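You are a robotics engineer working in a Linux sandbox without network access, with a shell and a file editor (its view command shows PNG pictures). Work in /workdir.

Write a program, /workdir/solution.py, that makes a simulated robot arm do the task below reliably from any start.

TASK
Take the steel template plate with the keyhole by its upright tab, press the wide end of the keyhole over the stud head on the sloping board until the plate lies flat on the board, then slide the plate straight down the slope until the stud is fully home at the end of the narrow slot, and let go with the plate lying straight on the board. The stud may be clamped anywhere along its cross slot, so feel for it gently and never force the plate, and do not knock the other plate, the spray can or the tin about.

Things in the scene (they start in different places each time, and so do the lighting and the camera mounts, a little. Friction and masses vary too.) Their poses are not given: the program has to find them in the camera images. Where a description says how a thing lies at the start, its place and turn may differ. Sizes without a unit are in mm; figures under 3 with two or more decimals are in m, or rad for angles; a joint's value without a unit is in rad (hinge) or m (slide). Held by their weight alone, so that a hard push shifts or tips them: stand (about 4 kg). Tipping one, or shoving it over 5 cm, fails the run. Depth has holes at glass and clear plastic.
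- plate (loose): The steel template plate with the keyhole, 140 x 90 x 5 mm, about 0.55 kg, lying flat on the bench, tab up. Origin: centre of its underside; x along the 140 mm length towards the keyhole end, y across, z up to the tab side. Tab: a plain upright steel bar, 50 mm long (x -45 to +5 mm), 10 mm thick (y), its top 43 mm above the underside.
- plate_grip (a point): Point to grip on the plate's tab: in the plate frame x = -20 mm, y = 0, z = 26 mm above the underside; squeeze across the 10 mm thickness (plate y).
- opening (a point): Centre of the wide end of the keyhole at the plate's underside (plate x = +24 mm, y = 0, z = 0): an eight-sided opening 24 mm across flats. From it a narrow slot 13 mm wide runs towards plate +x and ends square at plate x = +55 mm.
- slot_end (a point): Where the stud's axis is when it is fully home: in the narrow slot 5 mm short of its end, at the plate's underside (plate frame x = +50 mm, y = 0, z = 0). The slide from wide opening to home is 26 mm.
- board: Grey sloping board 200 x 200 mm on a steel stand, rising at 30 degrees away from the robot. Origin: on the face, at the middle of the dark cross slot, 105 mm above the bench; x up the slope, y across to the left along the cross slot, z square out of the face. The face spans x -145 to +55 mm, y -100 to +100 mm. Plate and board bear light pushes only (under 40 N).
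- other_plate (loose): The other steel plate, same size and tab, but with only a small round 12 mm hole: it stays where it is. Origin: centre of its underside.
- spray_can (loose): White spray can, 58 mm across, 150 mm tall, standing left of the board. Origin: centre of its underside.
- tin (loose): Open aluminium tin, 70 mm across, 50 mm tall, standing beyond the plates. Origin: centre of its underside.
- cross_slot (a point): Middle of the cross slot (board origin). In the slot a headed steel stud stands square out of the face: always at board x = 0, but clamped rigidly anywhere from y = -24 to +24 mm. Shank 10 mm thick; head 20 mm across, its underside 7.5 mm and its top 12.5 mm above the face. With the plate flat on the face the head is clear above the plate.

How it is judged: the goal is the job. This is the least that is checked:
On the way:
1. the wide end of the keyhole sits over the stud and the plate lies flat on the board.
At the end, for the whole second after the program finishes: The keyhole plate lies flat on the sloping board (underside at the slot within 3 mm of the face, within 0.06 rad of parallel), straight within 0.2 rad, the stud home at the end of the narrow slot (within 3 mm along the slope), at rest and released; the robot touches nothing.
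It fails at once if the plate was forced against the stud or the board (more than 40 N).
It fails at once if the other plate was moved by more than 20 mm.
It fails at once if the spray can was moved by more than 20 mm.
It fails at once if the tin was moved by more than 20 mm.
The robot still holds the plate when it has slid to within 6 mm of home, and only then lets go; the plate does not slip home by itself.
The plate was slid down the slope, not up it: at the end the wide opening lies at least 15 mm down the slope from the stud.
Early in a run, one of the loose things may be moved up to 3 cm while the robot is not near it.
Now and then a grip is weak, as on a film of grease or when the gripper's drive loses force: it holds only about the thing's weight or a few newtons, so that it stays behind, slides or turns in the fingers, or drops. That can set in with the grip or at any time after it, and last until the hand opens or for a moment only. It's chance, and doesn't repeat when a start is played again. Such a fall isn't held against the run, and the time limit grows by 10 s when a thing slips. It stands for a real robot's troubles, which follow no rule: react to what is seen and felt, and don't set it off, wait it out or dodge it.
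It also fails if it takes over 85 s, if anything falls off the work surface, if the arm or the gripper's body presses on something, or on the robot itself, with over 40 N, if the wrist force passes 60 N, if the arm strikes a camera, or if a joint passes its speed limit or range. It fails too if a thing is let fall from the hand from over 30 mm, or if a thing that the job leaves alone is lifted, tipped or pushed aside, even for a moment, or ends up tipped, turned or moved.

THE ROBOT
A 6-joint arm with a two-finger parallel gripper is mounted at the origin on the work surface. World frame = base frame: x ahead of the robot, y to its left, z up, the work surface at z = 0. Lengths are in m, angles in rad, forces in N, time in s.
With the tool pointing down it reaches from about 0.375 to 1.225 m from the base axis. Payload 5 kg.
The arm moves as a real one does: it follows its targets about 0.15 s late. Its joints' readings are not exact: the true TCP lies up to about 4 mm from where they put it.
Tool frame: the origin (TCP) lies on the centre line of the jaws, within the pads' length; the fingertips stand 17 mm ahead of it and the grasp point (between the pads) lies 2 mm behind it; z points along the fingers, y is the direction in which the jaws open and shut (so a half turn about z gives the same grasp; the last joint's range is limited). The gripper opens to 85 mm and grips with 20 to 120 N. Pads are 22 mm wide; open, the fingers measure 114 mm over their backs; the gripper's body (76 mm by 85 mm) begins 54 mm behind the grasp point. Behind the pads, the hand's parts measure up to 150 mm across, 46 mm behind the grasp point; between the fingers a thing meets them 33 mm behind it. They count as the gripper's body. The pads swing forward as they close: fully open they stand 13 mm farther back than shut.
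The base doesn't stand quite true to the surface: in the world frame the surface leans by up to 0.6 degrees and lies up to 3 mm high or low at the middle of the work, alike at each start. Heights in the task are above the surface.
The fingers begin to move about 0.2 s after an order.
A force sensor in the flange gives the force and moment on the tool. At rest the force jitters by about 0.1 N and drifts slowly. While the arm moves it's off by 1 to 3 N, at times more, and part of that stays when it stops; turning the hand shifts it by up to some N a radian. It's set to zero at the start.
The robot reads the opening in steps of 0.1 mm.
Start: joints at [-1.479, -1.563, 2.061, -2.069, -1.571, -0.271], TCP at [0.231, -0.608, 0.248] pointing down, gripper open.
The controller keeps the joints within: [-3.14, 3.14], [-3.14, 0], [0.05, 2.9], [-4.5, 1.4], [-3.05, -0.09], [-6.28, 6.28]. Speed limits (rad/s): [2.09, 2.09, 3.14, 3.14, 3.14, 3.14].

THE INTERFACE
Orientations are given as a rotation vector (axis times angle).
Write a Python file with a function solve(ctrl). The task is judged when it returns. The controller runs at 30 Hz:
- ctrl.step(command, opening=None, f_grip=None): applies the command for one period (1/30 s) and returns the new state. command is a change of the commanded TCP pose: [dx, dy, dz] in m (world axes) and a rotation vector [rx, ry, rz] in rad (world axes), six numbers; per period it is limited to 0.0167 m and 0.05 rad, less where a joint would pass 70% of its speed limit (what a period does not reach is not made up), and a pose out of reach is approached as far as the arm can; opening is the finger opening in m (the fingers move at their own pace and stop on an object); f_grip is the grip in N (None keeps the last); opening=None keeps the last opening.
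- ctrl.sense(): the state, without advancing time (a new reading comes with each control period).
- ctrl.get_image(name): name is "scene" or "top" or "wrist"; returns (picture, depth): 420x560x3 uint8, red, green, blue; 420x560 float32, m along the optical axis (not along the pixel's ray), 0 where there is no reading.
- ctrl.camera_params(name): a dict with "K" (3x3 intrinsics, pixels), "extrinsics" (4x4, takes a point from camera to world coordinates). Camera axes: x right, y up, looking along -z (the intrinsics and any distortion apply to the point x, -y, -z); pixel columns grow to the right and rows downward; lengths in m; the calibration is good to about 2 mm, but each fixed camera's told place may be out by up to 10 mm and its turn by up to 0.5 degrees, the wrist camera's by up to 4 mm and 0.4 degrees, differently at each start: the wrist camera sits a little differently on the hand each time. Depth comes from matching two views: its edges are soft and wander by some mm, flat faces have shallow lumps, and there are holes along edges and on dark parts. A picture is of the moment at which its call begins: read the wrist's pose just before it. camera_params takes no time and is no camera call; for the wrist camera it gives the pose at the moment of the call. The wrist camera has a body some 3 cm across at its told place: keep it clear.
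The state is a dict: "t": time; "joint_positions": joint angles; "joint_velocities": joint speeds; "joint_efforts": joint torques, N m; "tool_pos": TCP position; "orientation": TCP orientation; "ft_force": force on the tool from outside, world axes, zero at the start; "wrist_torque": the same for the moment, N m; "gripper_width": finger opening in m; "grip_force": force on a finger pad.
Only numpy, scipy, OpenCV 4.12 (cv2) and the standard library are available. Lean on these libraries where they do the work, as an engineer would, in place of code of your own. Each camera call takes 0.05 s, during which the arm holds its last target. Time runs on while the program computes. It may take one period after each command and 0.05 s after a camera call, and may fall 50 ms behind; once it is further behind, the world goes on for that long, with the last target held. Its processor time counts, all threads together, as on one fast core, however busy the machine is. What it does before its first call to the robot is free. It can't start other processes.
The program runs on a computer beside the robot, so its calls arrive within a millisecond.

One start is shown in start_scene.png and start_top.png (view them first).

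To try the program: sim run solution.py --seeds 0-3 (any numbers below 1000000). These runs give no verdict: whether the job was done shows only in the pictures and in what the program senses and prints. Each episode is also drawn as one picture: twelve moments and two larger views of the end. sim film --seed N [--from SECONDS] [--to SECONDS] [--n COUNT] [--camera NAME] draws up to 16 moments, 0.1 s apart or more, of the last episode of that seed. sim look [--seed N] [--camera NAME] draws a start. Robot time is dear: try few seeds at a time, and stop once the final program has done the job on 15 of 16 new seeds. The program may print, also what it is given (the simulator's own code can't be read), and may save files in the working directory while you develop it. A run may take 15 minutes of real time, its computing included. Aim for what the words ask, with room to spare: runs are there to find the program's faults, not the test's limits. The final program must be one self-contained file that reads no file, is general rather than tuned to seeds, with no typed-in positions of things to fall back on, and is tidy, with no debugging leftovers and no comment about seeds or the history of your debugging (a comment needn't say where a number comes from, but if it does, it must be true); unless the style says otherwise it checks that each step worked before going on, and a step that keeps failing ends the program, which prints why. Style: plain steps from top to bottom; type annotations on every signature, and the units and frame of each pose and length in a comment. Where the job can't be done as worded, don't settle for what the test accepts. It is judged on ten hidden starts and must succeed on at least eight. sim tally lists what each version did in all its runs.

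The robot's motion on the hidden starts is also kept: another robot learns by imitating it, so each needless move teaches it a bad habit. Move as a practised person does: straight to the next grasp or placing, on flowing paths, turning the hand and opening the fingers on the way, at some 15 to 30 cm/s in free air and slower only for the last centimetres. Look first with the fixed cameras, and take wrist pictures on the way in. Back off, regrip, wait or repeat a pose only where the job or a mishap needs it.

View /workdir/start_scene.png

View /workdir/start_top.png

```bash
cd /workdir; ls -la; sim --help; sim run --help; sim look --help; sim film --help; python3 -V; nproc
```

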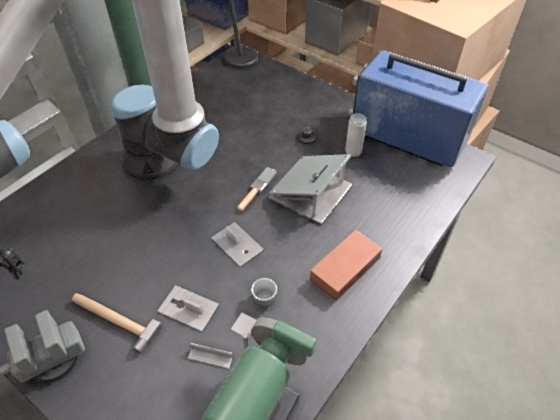

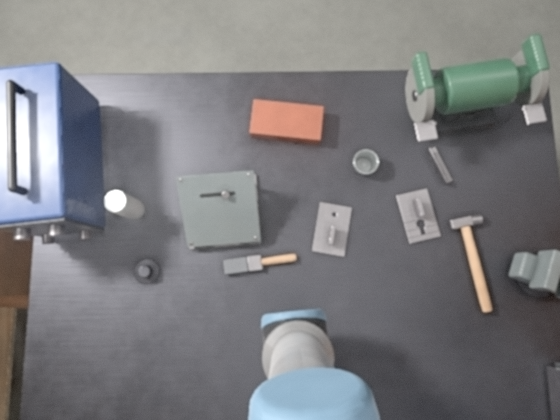

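```text
total 584
drwxr-xr-x  3 agent agent   4096 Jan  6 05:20 .
drwxr-xr-x 23 root  root    4096 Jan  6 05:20 ..
drwxr-xr-x  2 agent agent   4096 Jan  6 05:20 pics
-rw-r--r--  1 agent agent 312512 Jan  1  1970 start_scene.png
-rw-r--r--  1 agent agent 268756 Jan  1  1970 start_top.png
usage: sim [-h] {run,look,film,tally} ...

positional arguments:
  {run,look,film,tally}

options:
  -h, --help            show this help message and exit
usage: sim run [-h] [--seeds SEEDS] [--film] program

positional arguments:
  program

options:
  -h, --help     show this help message and exit
  --seeds SEEDS
  --film
usage: sim look [-h] [--seed SEED] [--camera CAMERA]

options:
  -h, --help       show this help message and exit
  --seed SEED
  --camera CAMERA
usage: sim film [-h] [--seed SEED] [--from START] [--to STOP] [--n N]
                [--camera CAMERA]

options:
  -h, --help       show this help message and exit
  --seed SEED
  --from START
  --to STOP
  --n N
  --camera CAMERA
Python 3.13.15
4
```

```bash
cd /workdir; mkdir -p data; cat > probe.py <<'E'
import numpy as np, pickle, time, os
def solve(ctrl):
    d={}
    s=ctrl.sense(); print(s)
    for n in ("top","scene","wrist"):
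        p=ctrl.camera_params(n); d[n]=(ctrl.get_image(n),p); print(n,p)
    d['s']=s
    k=len(os.listdir('/workdir/data'))
    pickle.dump(d,open('/workdir/data/p%d_%d.pkl'%(k,time.time()*1000%100000),'wb'))
E
time sim run probe.py --seeds 0-3; ls data pics; sim tally
```

```text
seed 0: ran (1.45 s)
  peaks (forces smoothed over 0.04 s; joint_speed as a share of its limit): {'wrist_N': 0.04, 'joint_speed': 0.0}
  printed:
    {'t': 0.0, 'joint_positions': array([-1.47900659, -1.5633035 ,  2.06121268, -2.06879771, -1.57079996,
           -0.27101713]), 'joint_velocities': array([ 5.02565037e-04, -5.59742802e-04, -2.68643360e-03, -5.76988575e-04,
           -2.19236531e-03, -3.54307375e-05]), 'joint_efforts': array([-2.95424438e-01, -4.16176923e+01, -4.15881479e+01, -4.19576587e+00,
           -2.36077354e-02,  2.72020818e-02]), 'tool_pos': array([ 0.23067274, -0.60770373,  0.24834018]), 'orientation': array([ 2.58570131e+00, -1.78417876e+00,  8.84440830e-05]), 'ft_force': array([0., 0., 0.]), 'wrist_torque': array([-5.35762595e-05, -7.53835088e-04,  4.56002684e-04]), 'grip_force': 0.0, 'gripper_width': 0.085344}
    top {'K': array([[433.63542744,   0.        , 281.02540888],
           [  0.        , 433.63542744, 206.97213226],
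           [  0.        ,   0.        ,   1.        ]]), 'extrinsics': array([[-0.01014293,  0.98467708, -0.17409242,  0.35284734],
           [-0.99994175, -0.01063029, -0.00186722,  0.03178559],
           [-0.00368926,  0.17406334,  0.98472755,  1.2158871 ],
           [ 0.        ,  0.        ,  0.        ,  1.        ]])}
    scene {'K': array([[502.4103967 ,   0.        , 283.39089792],
           [  0.        , 502.4103967 , 205.83177113],
           [  0.        ,   0.        ,   1.        ]]), 'extrinsics': array([[ 0.80421744, -0.45890561,  0.37767705,  1.10273661],
           [ 0.59428988,  0.61306891, -0.520544  , -0.73074417],
           [ 0.0073385 ,  0.64308021,  0.76576366,  1.24255052],
           [ 0.        ,  0.        ,  0.        ,  1.        ]])}
    wrist {'K': array([[452.79869964,   0.        , 284.65013449],
           [  0.        , 452.79869964, 215.16210986],
           [  0.        ,   0.        ,   1.        ]]), 'extrinsics': array([[-9.35334678e-01,  3.39301048e-01,  1.00119126e-01,
             2.58668349e-01],
           [-3.53763531e-01, -8.97602383e-01, -2.62985410e-01,
            -6.74568505e-01],
           [ 6.35940820e-04, -2.81397869e-01,  9.59590973e-01,
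             3.74675254e-01],
           [ 0.00000000e+00,  0.00000000e+00,  0.00000000e+00,
             1.00000000e+00]])}
seed 1: ran (1.45 s)
  peaks (forces smoothed over 0.04 s; joint_speed as a share of its limit): {'wrist_N': 0.04, 'joint_speed': 0.0}
  printed:
    {'t': 0.0, 'joint_positions': array([-1.47899853, -1.5632961 ,  2.06120143, -2.06880574, -1.57079769,
           -0.2709958 ]), 'joint_velocities': array([-0.00080231,  0.0003601 , -0.00240813,  0.00012981,  0.00143868,
            0.00161102]), 'joint_efforts': array([ -0.28073431, -41.70652342, -41.55461995,  -4.18570564,
             0.05124991,   0.06318889]), 'tool_pos': array([ 0.23067907, -0.6077106 ,  0.24834351]), 'orientation': array([ 2.58568317e+00, -1.78419156e+00,  1.03157885e-04]), 'ft_force': array([0., 0., 0.]), 'wrist_torque': array([0.00873738, 0.00582458, 0.00329234]), 'grip_force': 0.0, 'gripper_width': 0.085344}
    top {'K': array([[433.63542744,   0.        , 281.02540888],
           [  0.        , 433.63542744, 206.97213226],
           [  0.        ,   0.        ,   1.        ]]), 'extrinsics': array([[-0.01969078,  0.98294827, -0.18282498,  0.33032033],
           [-0.99973208, -0.02158274, -0.00836436,  0.04377706],
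           [-0.01216759,  0.1826113 ,  0.98310989,  1.23373884],
           [ 0.        ,  0.        ,  0.        ,  1.        ]])}
    scene {'K': array([[502.4103967 ,   0.        , 283.39089792],
           [  0.        , 502.4103967 , 205.83177113],
           [  0.        ,   0.        ,   1.        ]]), 'extrinsics': array([[ 0.80902138, -0.44835284,  0.38008438,  1.10743519],
           [ 0.58759675,  0.6008119 , -0.54199181, -0.75077433],
           [ 0.01464435,  0.66181931,  0.74952034,  1.20026159],
           [ 0.        ,  0.        ,  0.        ,  1.        ]])}
    wrist {'K': array([[452.79869964,   0.        , 284.65013449],
           [  0.        , 452.79869964, 215.16210986],
           [  0.        ,   0.        ,   1.        ]]), 'extrinsics': array([[-9.35334678e-01,  3.39301048e-01,  1.00119126e-01,
             2.58665436e-01],
           [-3.53763531e-01, -8.97602383e-01, -2.62985410e-01,
            -6.74569267e-01],
           [ 6.35940820e-04, -2.81397869e-01,  9.59590973e-01,
             3.74674842e-01],
           [ 0.00000000e+00,  0.00000000e+00,  0.00000000e+00,
             1.00000000e+00]])}
seed 2: ran (1.45 s)
  peaks (forces smoothed over 0.04 s; joint_speed as a share of its limit): {'wrist_N': 0.04, 'joint_speed': 0.0}
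  printed:
    {'t': 0.0, 'joint_positions': array([-1.47898767, -1.56329583,  2.06120662, -2.06879846, -1.57080646,
           -0.27098933]), 'joint_velocities': array([-0.00103762, -0.00081802,  0.00040315,  0.00088916,  0.00052437,
           -0.00142292]), 'joint_efforts': array([-2.95181081e-01, -4.17662367e+01, -4.15907953e+01, -4.19711633e+00,
           -1.74609188e-02, -4.86918012e-02]), 'tool_pos': array([ 0.23068285, -0.60770354,  0.24833924]), 'orientation': array([ 2.58569050e+00, -1.78418825e+00,  7.97538450e-05]), 'ft_force': array([0., 0., 0.]), 'wrist_torque': array([-0.00013413,  0.00126935,  0.00095721]), 'grip_force': 0.0, 'gripper_width': 0.085344}
    top {'K': array([[433.63542744,   0.        , 281.02540888],
           [  0.        , 433.63542744, 206.97213226],
           [  0.        ,   0.        ,   1.        ]]), 'extrinsics': array([[ 0.01365226,  0.98358666, -0.17991916,  0.34521557],
           [-0.99967629,  0.01728977,  0.01866475,  0.05876928],
           [ 0.02146916,  0.1796061 ,  0.98350431,  1.24365542],
           [ 0.        ,  0.        ,  0.        ,  1.        ]])}
    scene {'K': array([[502.4103967 ,   0.        , 283.39089792],
           [  0.        , 502.4103967 , 205.83177113],
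           [  0.        ,   0.        ,   1.        ]]), 'extrinsics': array([[ 0.80569259, -0.45117464,  0.38379799,  1.12083813],
           [ 0.59229221,  0.62133248, -0.51296773, -0.72127195],
           [-0.00702813,  0.64061486,  0.76783019,  1.22447662],
           [ 0.        ,  0.        ,  0.        ,  1.        ]])}
    wrist {'K': array([[452.79869964,   0.        , 284.65013449],
           [  0.        , 452.79869964, 215.16210986],
           [  0.        ,   0.        ,   1.        ]]), 'extrinsics': array([[-9.35334678e-01,  3.39301048e-01,  1.00119126e-01,
             2.58666003e-01],
           [-3.53763531e-01, -8.97602383e-01, -2.62985410e-01,
            -6.74571371e-01],
           [ 6.35940820e-04, -2.81397869e-01,  9.59590973e-01,
             3.74672730e-01],
           [ 0.00000000e+00,  0.00000000e+00,  0.00000000e+00,
             1.00000000e+00]])}
seed 3: ran (1.45 s)
  peaks (forces smoothed over 0.04 s; joint_speed as a share of its limit): {'wrist_N': 0.04, 'joint_speed': 0.0}
  printed:
    {'t': 0.0, 'joint_positions': array([-1.47899549, -1.56329728,  2.06119856, -2.06879938, -1.57078683,
           -0.27100005]), 'joint_velocities': array([-0.00134837,  0.00097027, -0.00059029,  0.00126478, -0.00099176,
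           -0.00097979]), 'joint_efforts': array([-3.51879011e-01, -4.18665609e+01, -4.16060567e+01, -4.12111630e+00,
            1.45058789e-02, -9.60944313e-03]), 'tool_pos': array([ 0.23068384, -0.60770938,  0.24834526]), 'orientation': array([ 2.58569686e+00, -1.78418710e+00,  1.13913026e-04]), 'ft_force': array([0., 0., 0.]), 'wrist_torque': array([-0.00687845,  0.00107735,  0.00524362]), 'grip_force': 0.0, 'gripper_width': 0.085344}
    top {'K': array([[433.63542744,   0.        , 281.02540888],
           [  0.        , 433.63542744, 206.97213226],
           [  0.        ,   0.        ,   1.        ]]), 'extrinsics': array([[ 0.02337066,  0.98868265, -0.14819053,  0.35777964],
           [-0.99968046,  0.02168316, -0.0129929 ,  0.04221978],
           [-0.00963261,  0.14844683,  0.98887348,  1.24368957],
           [ 0.        ,  0.        ,  0.        ,  1.        ]])}
    scene {'K': array([[502.4103967 ,   0.        , 283.39089792],
           [  0.        , 502.4103967 , 205.83177113],
           [  0.        ,   0.        ,   1.        ]]), 'extrinsics': array([[ 0.8003136 , -0.46231084,  0.38179422,  1.12135718],
           [ 0.59957551,  0.61420135, -0.51309445, -0.73581709],
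           [ 0.0027106 ,  0.63955093,  0.76874395,  1.22596916],
           [ 0.        ,  0.        ,  0.        ,  1.        ]])}
    wrist {'K': array([[452.79869964,   0.        , 284.65013449],
           [  0.        , 452.79869964, 215.16210986],
           [  0.        ,   0.        ,   1.        ]]), 'extrinsics': array([[-9.35334678e-01,  3.39301048e-01,  1.00119126e-01,
             2.58667648e-01],
           [-3.53763531e-01, -8.97602383e-01, -2.62985410e-01,
            -6.74568640e-01],
           [ 6.35940820e-04, -2.81397869e-01,  9.59590973e-01,
             3.74675203e-01],
           [ 0.00000000e+00,  0.00000000e+00,  0.00000000e+00,
             1.00000000e+00]])}
4 run
data:
p0_91324.pkl
p1_91350.pkl
p2_91405.pkl
p3_91407.pkl

pics:
version 1, probe.py: 4 runs, on seeds 0-3; peak wrist force 0 N, highest fall 0 mm, largest shift of a thing to be left alone 0 mm
The program as it stands hasn't run.

real	0m3.441s
user	0m0.026s
sys	0m0.000s
```

```bash
cd /workdir; cat > v.py <<'E'
import numpy as np,pickle,glob,cv2
fs=sorted(glob.glob('data/p*.pkl'))
rows=[]
for f in fs:
    d=pickle.load(open(f,'rb'))
    (im,dep),p=d['top']
    K=p['K'];T=p['extrinsics']
    v,u=np.mgrid[:420,:560]
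    P=np.stack([(u-K[0,2])/K[0,0]*dep,-(v-K[1,2])/K[1,1]*dep,-dep],-1)@T[:3,:3].T+T[:3,3]
    z=np.clip((P[...,2]+.02)/.16,0,1); z=cv2.applyColorMap((z*255).astype(np.uint8),cv2.COLORMAP_TURBO); z[dep==0]=0
    rows.append(np.hstack([cv2.resize(x[120:320,130:490],None,fx=2.5,fy=2.5,interpolation=cv2.INTER_CUBIC) for x in (im[...,::-1],z)]))
cv2.imwrite('a.png',np.vstack(rows))
(im,dep),p=d['wrist'];cv2.imwrite('b.png',np.hstack([im[...,::-1],cv2.applyColorMap((np.clip(dep/.5,0,1)*255).astype(np.uint8),cv2.COLORMAP_TURBO)]))
from scipy.spatial.transform import Rotation as R
s=d['s'];Rt=R.from_rotvec(s['orientation']).as_matrix();T=p['extrinsics']
print(Rt.T@T[:3,:3],Rt.T@(T[:3,3]-s['tool_pos']))
E
python3 v.py
```

View /workdir/a.png

View /workdir/b.png

```text
[[-1.20607143e-03  9.59566246e-01  2.81480309e-01]
 [ 9.99999092e-01  1.32670886e-03 -2.38008498e-04]
 [-6.01827340e-04  2.81479766e-01 -9.59566975e-01]] [ 0.07245699 -0.00242652 -0.1263274 ]
```

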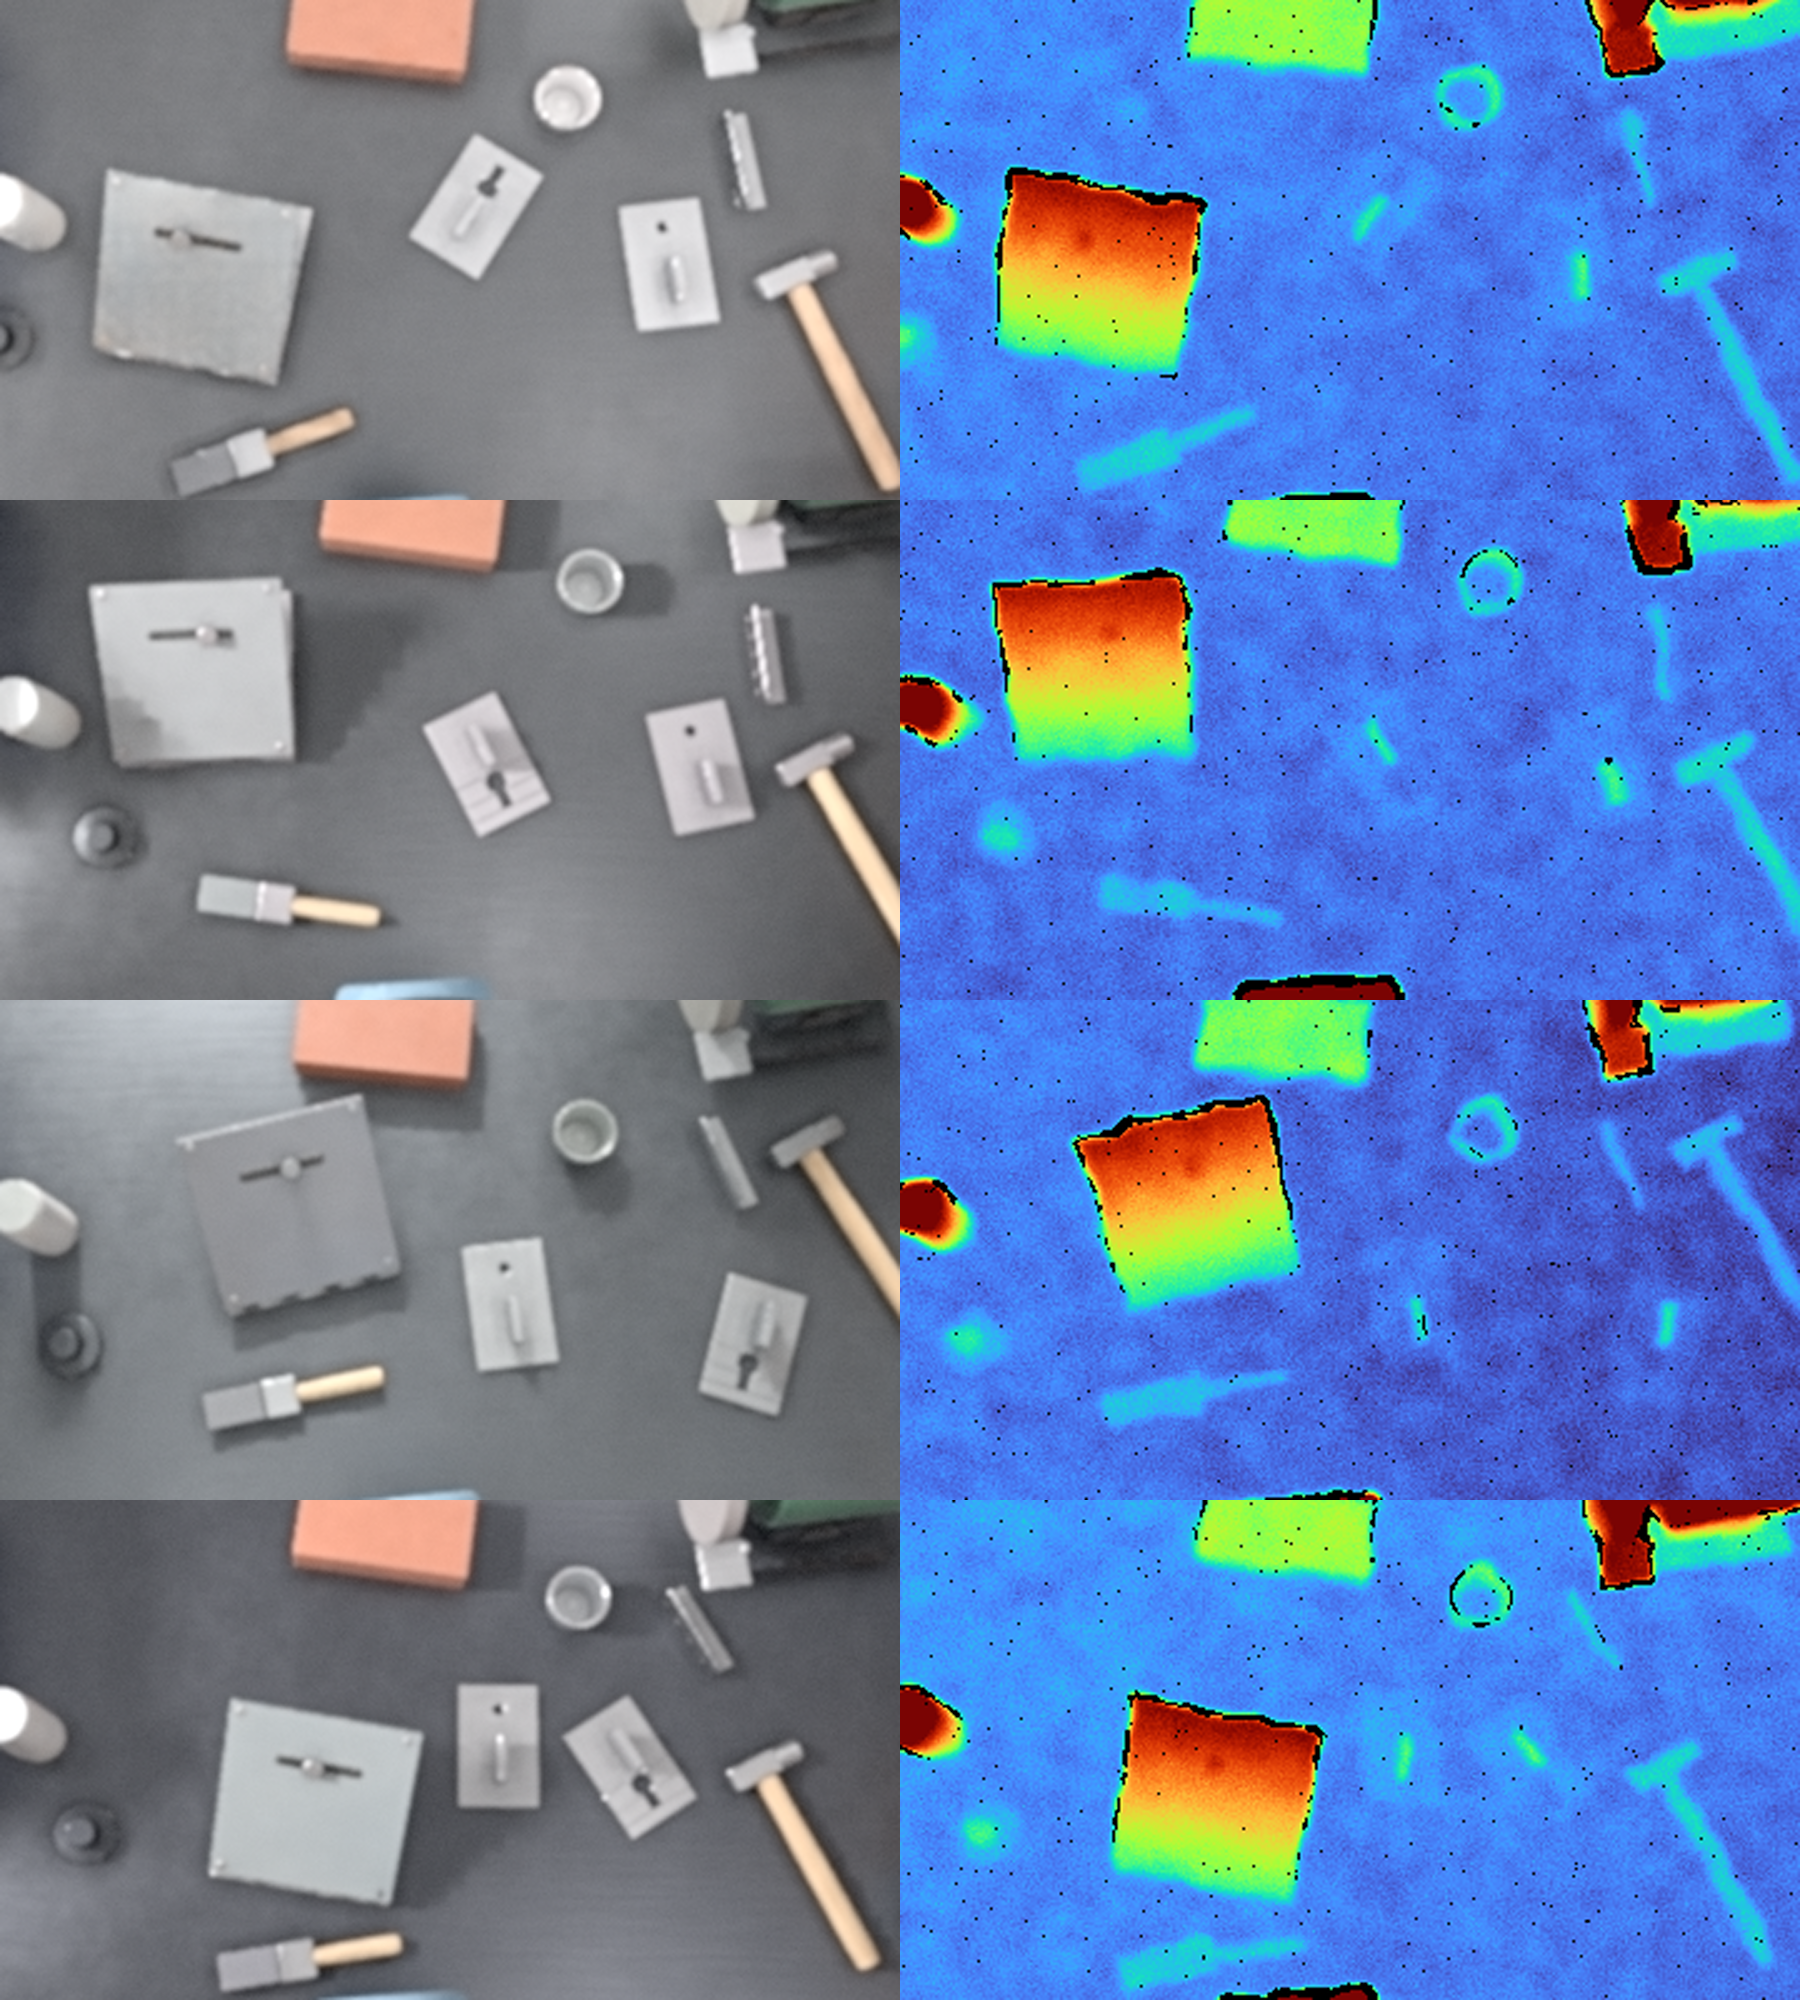

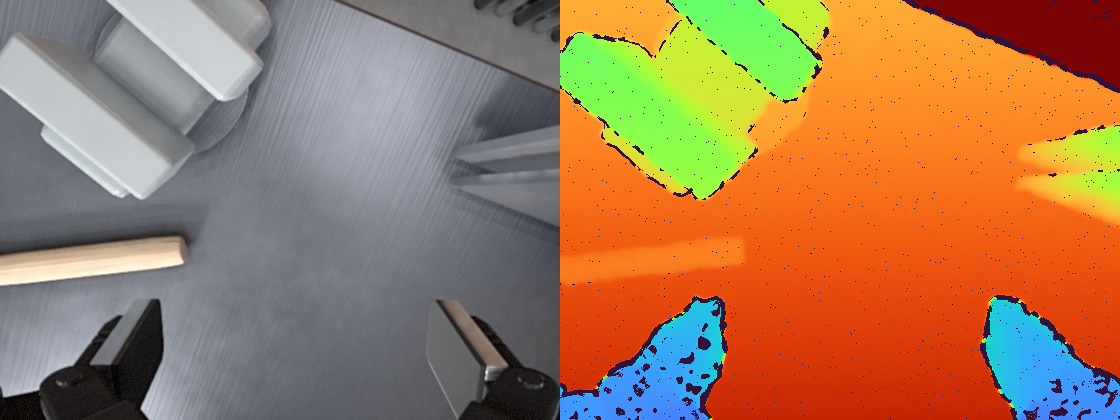

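```bash
cd /workdir; sim run probe.py --seeds 4-19 >/dev/null; cat > v.py <<'E'
import numpy as np,pickle,glob,cv2
fs=sorted(glob.glob('data/p*.pkl'))
ims=[pickle.load(open(f,'rb'))['top'][0][0][90:340,70:520,::-1] for f in fs]
cv2.imwrite('a.png',np.vstack([np.hstack(ims[i:i+4]) for i in range(0,20,4)]))
E
python3 v.py
```

View /workdir/a.png

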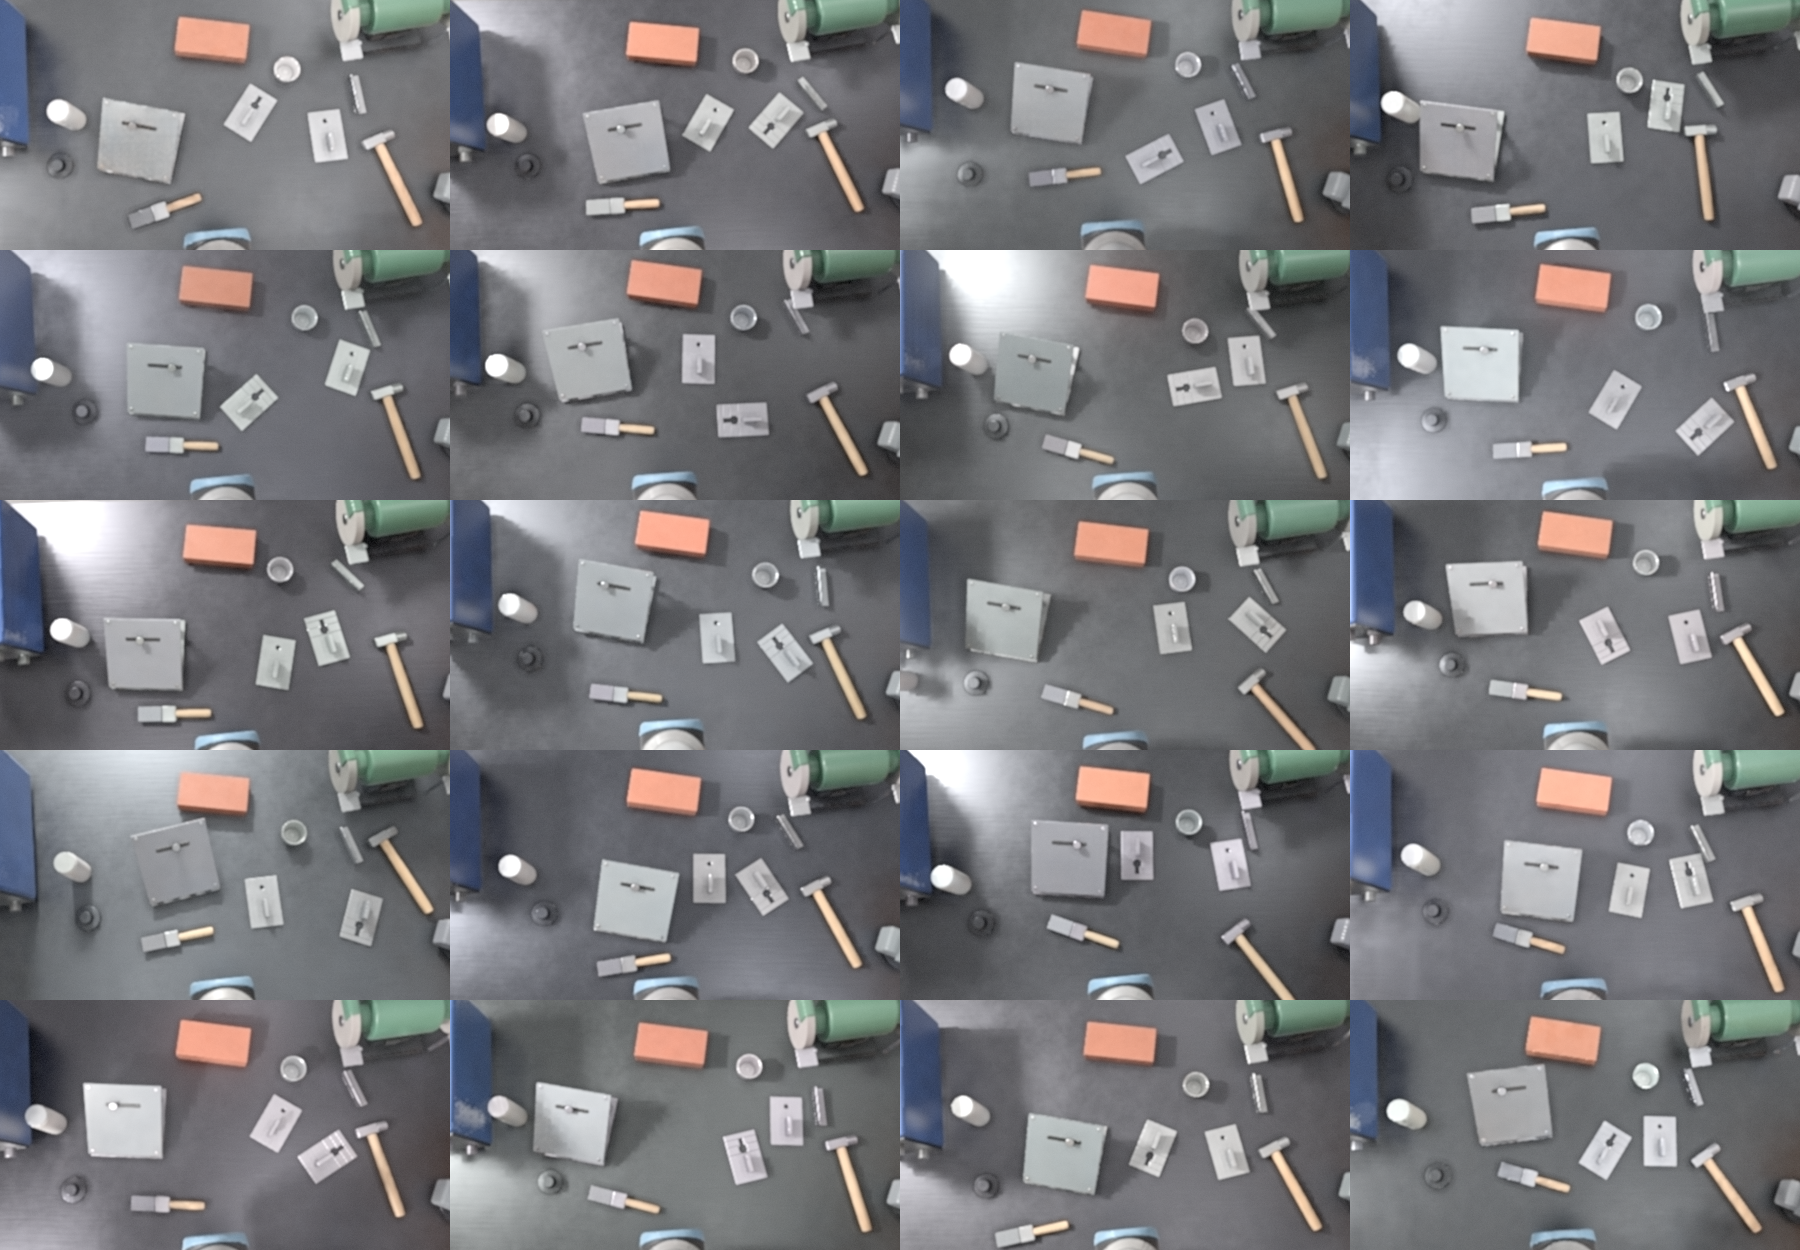

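```bash
cd /workdir; cat > lib.py <<'E'
from dataclasses import dataclass
from typing import Any, Callable
import cv2
import numpy as np
from scipy.spatial.transform import Rotation
cv2.setNumThreads(1)
Array=np.ndarray
DT=1/30
PLATE_THICKNESS=.005
OUTLINE=np.array([[-.07,-.045],[.07,-.045],[.07,.045],[-.07,.045]])
KEYHOLE=np.array([[12,-4.97],[19.03,-12],[28.97,-12],[34.47,-6.5],[55,-6.5],[55,6.5],[34.47,6.5],[28.97,12],[19.03,12],[12,4.97]])/1000
SLOPE=np.radians(30)
def pose(position=(0,0,0),rotvec=(0,0,0)):
    T=np.eye(4);T[:3,:3]=Rotation.from_rotvec(np.array(rotvec,float)).as_matrix();T[:3,3]=position;return T
def shift(x=0.,y=0.,z=0.): return pose((x,y,z))
inv=np.linalg.inv
def apply(T,p): return np.asarray(p)@T[:3,:3].T+T[:3,3]
def rotvec(T): return Rotation.from_matrix(T[:3,:3]).as_rotvec()
def yaw(T): return np.arctan2(T[1,0],T[0,0])
@dataclass
class View:
    grey:Array
    depth:Array
    K:Array
    camera:Array
    def projection(self,frame):
        return self.K@np.diag([1,-1,-1])@(inv(self.camera)@frame)[:3]
    def points(self,stride):
        v,u=np.mgrid[:self.depth.shape[0]:stride,:self.depth.shape[1]:stride]
        d=self.depth[::stride,::stride].astype(float); d[d==0]=np.nan
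        K=self.K
        return apply(self.camera,np.dstack([(u-K[0,2])/K[0,0]*d,(K[1,2]-v)/K[1,1]*d,-d]))
    def flatten(self,frame,half,pixel,image=None):
        nx,ny=[int(round(h/pixel)) for h in half]
        H=self.projection(frame)[:,[0,1,3]]@np.array([[pixel,0,-nx*pixel],[0,pixel,-ny*pixel],[0,0,1]])
        return cv2.warpPerspective(self.grey if image is None else image,H,(2*nx+1,2*ny+1),flags=cv2.INTER_LINEAR|cv2.WARP_INVERSE_MAP,borderMode=cv2.BORDER_REPLICATE)
def mkview(im,dep,p):
    return View(np.log(cv2.cvtColor(im,cv2.COLOR_RGB2GRAY).astype(np.float32)+10),dep,p['K'],p['extrinsics'])
def fit_plane(pts,frame,bands):
    """frame moved along its z and tilted on to points"""
    q=apply(inv(frame),pts);A=np.c_[q[:,:2],np.ones(len(q))];c=np.array([0,0,np.median(q[:,2])])
    for b in bands:
        k=np.abs(q[:,2]-A@c)<b
        c=np.linalg.lstsq(A[k],q[k,2],rcond=None)[0]
    return frame@pose((0,0,c[2]),(np.arctan(c[1]),-np.arctan(c[0]),0))
def level(view):
    p=view.points(6).reshape(-1,3)
    p=p[(np.abs(p[:,2])<.04)&(np.hypot(p[:,0],p[:,1])<1.0)]
    c=shift(*np.median(p[:,:2],axis=0))
    view.camera=c@inv(fit_plane(p,c,(.015,.008,.005)))@view.camera
def find_board(view):
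    P=view.points(2); ok=np.isfinite(P[...,2])
    S=cv2.GaussianBlur(np.nan_to_num(P),(0,0),1.5)/np.maximum(cv2.GaussianBlur(ok*1.,(0,0),1.5),1e-6)[...,None]
    n=np.cross(np.gradient(S,axis=0),np.gradient(S,axis=1)); n/=np.linalg.norm(n,axis=2,keepdims=True)+1e-12
    m=ok&(np.abs(np.arccos(np.clip(n[...,2],-1,1))-SLOPE)<.2)&(n[...,0]<-.2)&(S[...,2]>.035)&(S[...,2]<.135)
    m=cv2.morphologyEx(cv2.morphologyEx(m.astype(np.uint8),cv2.MORPH_CLOSE,np.ones((2,2))),cv2.MORPH_OPEN,np.ones((5,5)))
    _,lab,st,_=cv2.connectedComponentsWithStats(m)
    pts=P[(lab==1+np.argmax(st[1:,4]))&ok]
    nn=fit_plane(pts,pose(pts.mean(0),(0,-SLOPE,0)),(.02,.008,.004))[:3,2]
    f=pose(pts.mean(0),(0,0,np.arctan2(-nn[1],-nn[0])))@pose(rotvec=(0,-SLOPE,0))
    f=f@shift((.105-f[2,3])/np.sin(SLOPE))
    return f,len(pts),nn
def contrast_kernel(poly,angle,pixel,half,band):
    n=int(half/pixel);c,s=np.cos(angle),np.sin(angle)
    m=np.zeros((2*n+1,2*n+1),np.uint8)
    cv2.fillPoly(m,[np.int32(np.round((poly@np.array([[c,s],[-s,c]])/pixel+n)*16))],1,shift=4)
    k=cv2.getStructuringElement(cv2.MORPH_ELLIPSE,(2*round(band/pixel)+1,)*2)
    i=m-cv2.erode(m,k);o=cv2.dilate(m,k)-m
    return np.float32(i/i.sum()-o/o.sum())
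def search_plate(view,frame,reach,angles,pixel):
    half=.093
    n=int(half/pixel)
    im=view.flatten(frame@shift(z=PLATE_THICKNESS),(reach[0]+half,reach[1]+half),pixel)
    best=(-9,None);allS=[]
    for a in angles:
        s=np.minimum(cv2.matchTemplate(im,contrast_kernel(OUTLINE,a,pixel,half,.008),cv2.TM_CCORR),-cv2.matchTemplate(im,contrast_kernel(KEYHOLE,a,pixel,half,.008),cv2.TM_CCORR))
        _,v,_,at=cv2.minMaxLoc(s);allS.append(s)
        if v>best[0]:
            xy=(np.array(at)-(np.array(s.shape[::-1])-1)/2)*pixel
            best=(v,frame@pose((*xy,0),(0,0,a)),at)
    S=np.max(allS,0);cv2.circle(S,best[2],int(.05/pixel),0,-1)
    return best[0],best[1],S.max()
def draw(img,view,frame,poly,col=(0,0,255),sc=1,z=0):
    h=np.c_[poly,np.full(len(poly),z),np.ones(len(poly))]@view.projection(frame).T
    cv2.polylines(img,[np.int32(((h[:,:2]/h[:,2:]+.5)*sc-.5)*16)],True,col,1,cv2.LINE_AA,4)
E
cat > t1.py <<'E'
from lib import *
import pickle,glob,time
out=[]
for f in sorted(glob.glob('data/p*.pkl')):
    (im,dep),p=pickle.load(open(f,'rb'))['top'];v=mkview(im,dep,p)
    t=time.time();level(v);b,n,nn=find_board(v);t1=time.time()
    s,P,s2=search_plate(v,shift(.65,0),(.35,.55),np.radians(np.arange(0,360,6)),.003)
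    print(f[5:9],b[:3,3].round(3),np.degrees([yaw(b),np.arccos(nn[2])]).round(1),n,'|%.2f %.2f'%(s,s2),P[:2,3].round(3),np.degrees(yaw(P)).round(),apply(inv(b),P[:3,3]).round(3),'%.3f %.3f'%(t1-t,time.time()-t1))
    im=im[...,::-1].copy();draw(im,v,P,OUTLINE,z=.005);draw(im,v,P,KEYHOLE,z=.005);draw(im,v,b,np.array([[-.145,-.1],[.055,-.1],[.055,.1],[-.145,.1]]));draw(im,v,b,np.array([[0,-.04],[0,.04]]))
    out.append(im[90:340,70:520])
cv2.imwrite('a.png',np.vstack([np.hstack(out[i:i+4]) for i in range(0,20,4)]))
E
python3 t1.py
```

View /workdir/a.png

```text
p0_9 [0.529 0.215 0.105] [-10.9  29.5] 839 |0.36 0.20 [ 0.578 -0.078] -30.0 [ 0.037 -0.278 -0.143] 0.012 0.138
p10_ [0.539 0.133 0.105] [ 7.5 30.2] 816 |0.40 0.22 [ 0.56  -0.288] 138.0 [-0.082 -0.42  -0.074] 0.007 0.120
p11_ [0.599 0.186 0.105] [-8.7 29.4] 780 |0.33 0.23 [ 0.422 -0.093] -60.0 [-0.168 -0.303 -0.024] 0.009 0.120
p12_ [0.522 0.303 0.105] [-7.5 30. ] 859 |0.40 0.23 [ 0.596 -0.261] -6.0 [ 0.075 -0.549 -0.165] 0.007 0.118
p13_ [0.551 0.167 0.105] [-5.6 29.7] 850 |0.38 0.20 [ 0.461 -0.054] -48.0 [-0.112 -0.229 -0.057] 0.007 0.119
p14_ [0.581 0.242 0.105] [10.4 30.3] 805 |0.48 0.25 [ 0.398 -0.189] 96.0 [-0.276 -0.39   0.038] 0.007 0.119
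p15_ [0.553 0.261 0.105] [-8.3 30.5] 812 |0.41 0.22 [ 0.497 -0.174] 102.0 [-0.046 -0.438 -0.095] 0.007 0.119
p16_ [0.574 0.275 0.105] [-2.  30.1] 852 |0.39 0.21 [ 0.383 -0.333] 132.0 [-0.199 -0.615 -0.006] 0.007 0.118
p17_ [0.498 0.222 0.105] [-2.6 30.1] 785 |0.41 0.22 [ 0.503 -0.279] 18.0 [-0.028 -0.5   -0.105] 0.007 0.119
p18_ [0.611 0.18  0.105] [-8.9 29.7] 843 |0.38 0.21 [ 0.449 -0.291] 42.0 [-0.128 -0.491 -0.048] 0.007 0.120
p19_ [0.591 0.32  0.105] [-8.7 29.3] 749 |0.39 0.20 [ 0.56  -0.378] -132.0 [ 0.013 -0.695 -0.129] 0.009 0.123
p1_9 [0.618 0.255 0.105] [ 2.6 29.9] 826 |0.36 0.27 [ 0.494 -0.063] -150.0 [-0.172 -0.312 -0.022] 0.009 0.122
p2_9 [0.6   0.152 0.105] [14.  30.8] 838 |0.33 0.23 [ 0.407 -0.366] 162.0 [-0.324 -0.456  0.066] 0.007 0.120
p3_9 [0.501 0.092 0.105] [-9.6 29.9] 859 |0.42 0.25 [ 0.518 -0.255] -144.0 [ 0.012 -0.339 -0.128] 0.007 0.119
p4_5 [0.604 0.144 0.105] [-4.2 29.8] 797 |0.42 0.27 [ 0.59  -0.039] 174.0 [-0.053 -0.184 -0.091] 0.007 0.120
p5_5 [0.547 0.105 0.105] [-4.2 30.5] 820 |0.35 0.23 [ 0.533 -0.309] 18.0 [-0.038 -0.414 -0.099] 0.007 0.119
p6_5 [0.581 0.257 0.105] [-1.9 30.8] 832 |0.40 0.24 [ 0.461 -0.294] -60.0 [-0.141 -0.555 -0.04 ] 0.007 0.120
p7_5 [0.566 0.281 0.105] [-10.7  30.6] 779 |0.35 0.23 [ 0.452 -0.183] 18.0 [-0.075 -0.477 -0.078] 0.007 0.119
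p8_5 [0.477 0.172 0.105] [-10.6  30.7] 793 |0.42 0.25 [ 0.467 -0.06 ] 156.0 [-0.024 -0.23  -0.108] 0.007 0.120
p9_5 [0.619 0.163 0.105] [ 8.3 30. ] 840 |0.42 0.22 [ 0.473 -0.105] -30.0 [-0.211 -0.244  0.001] 0.010 0.122
```

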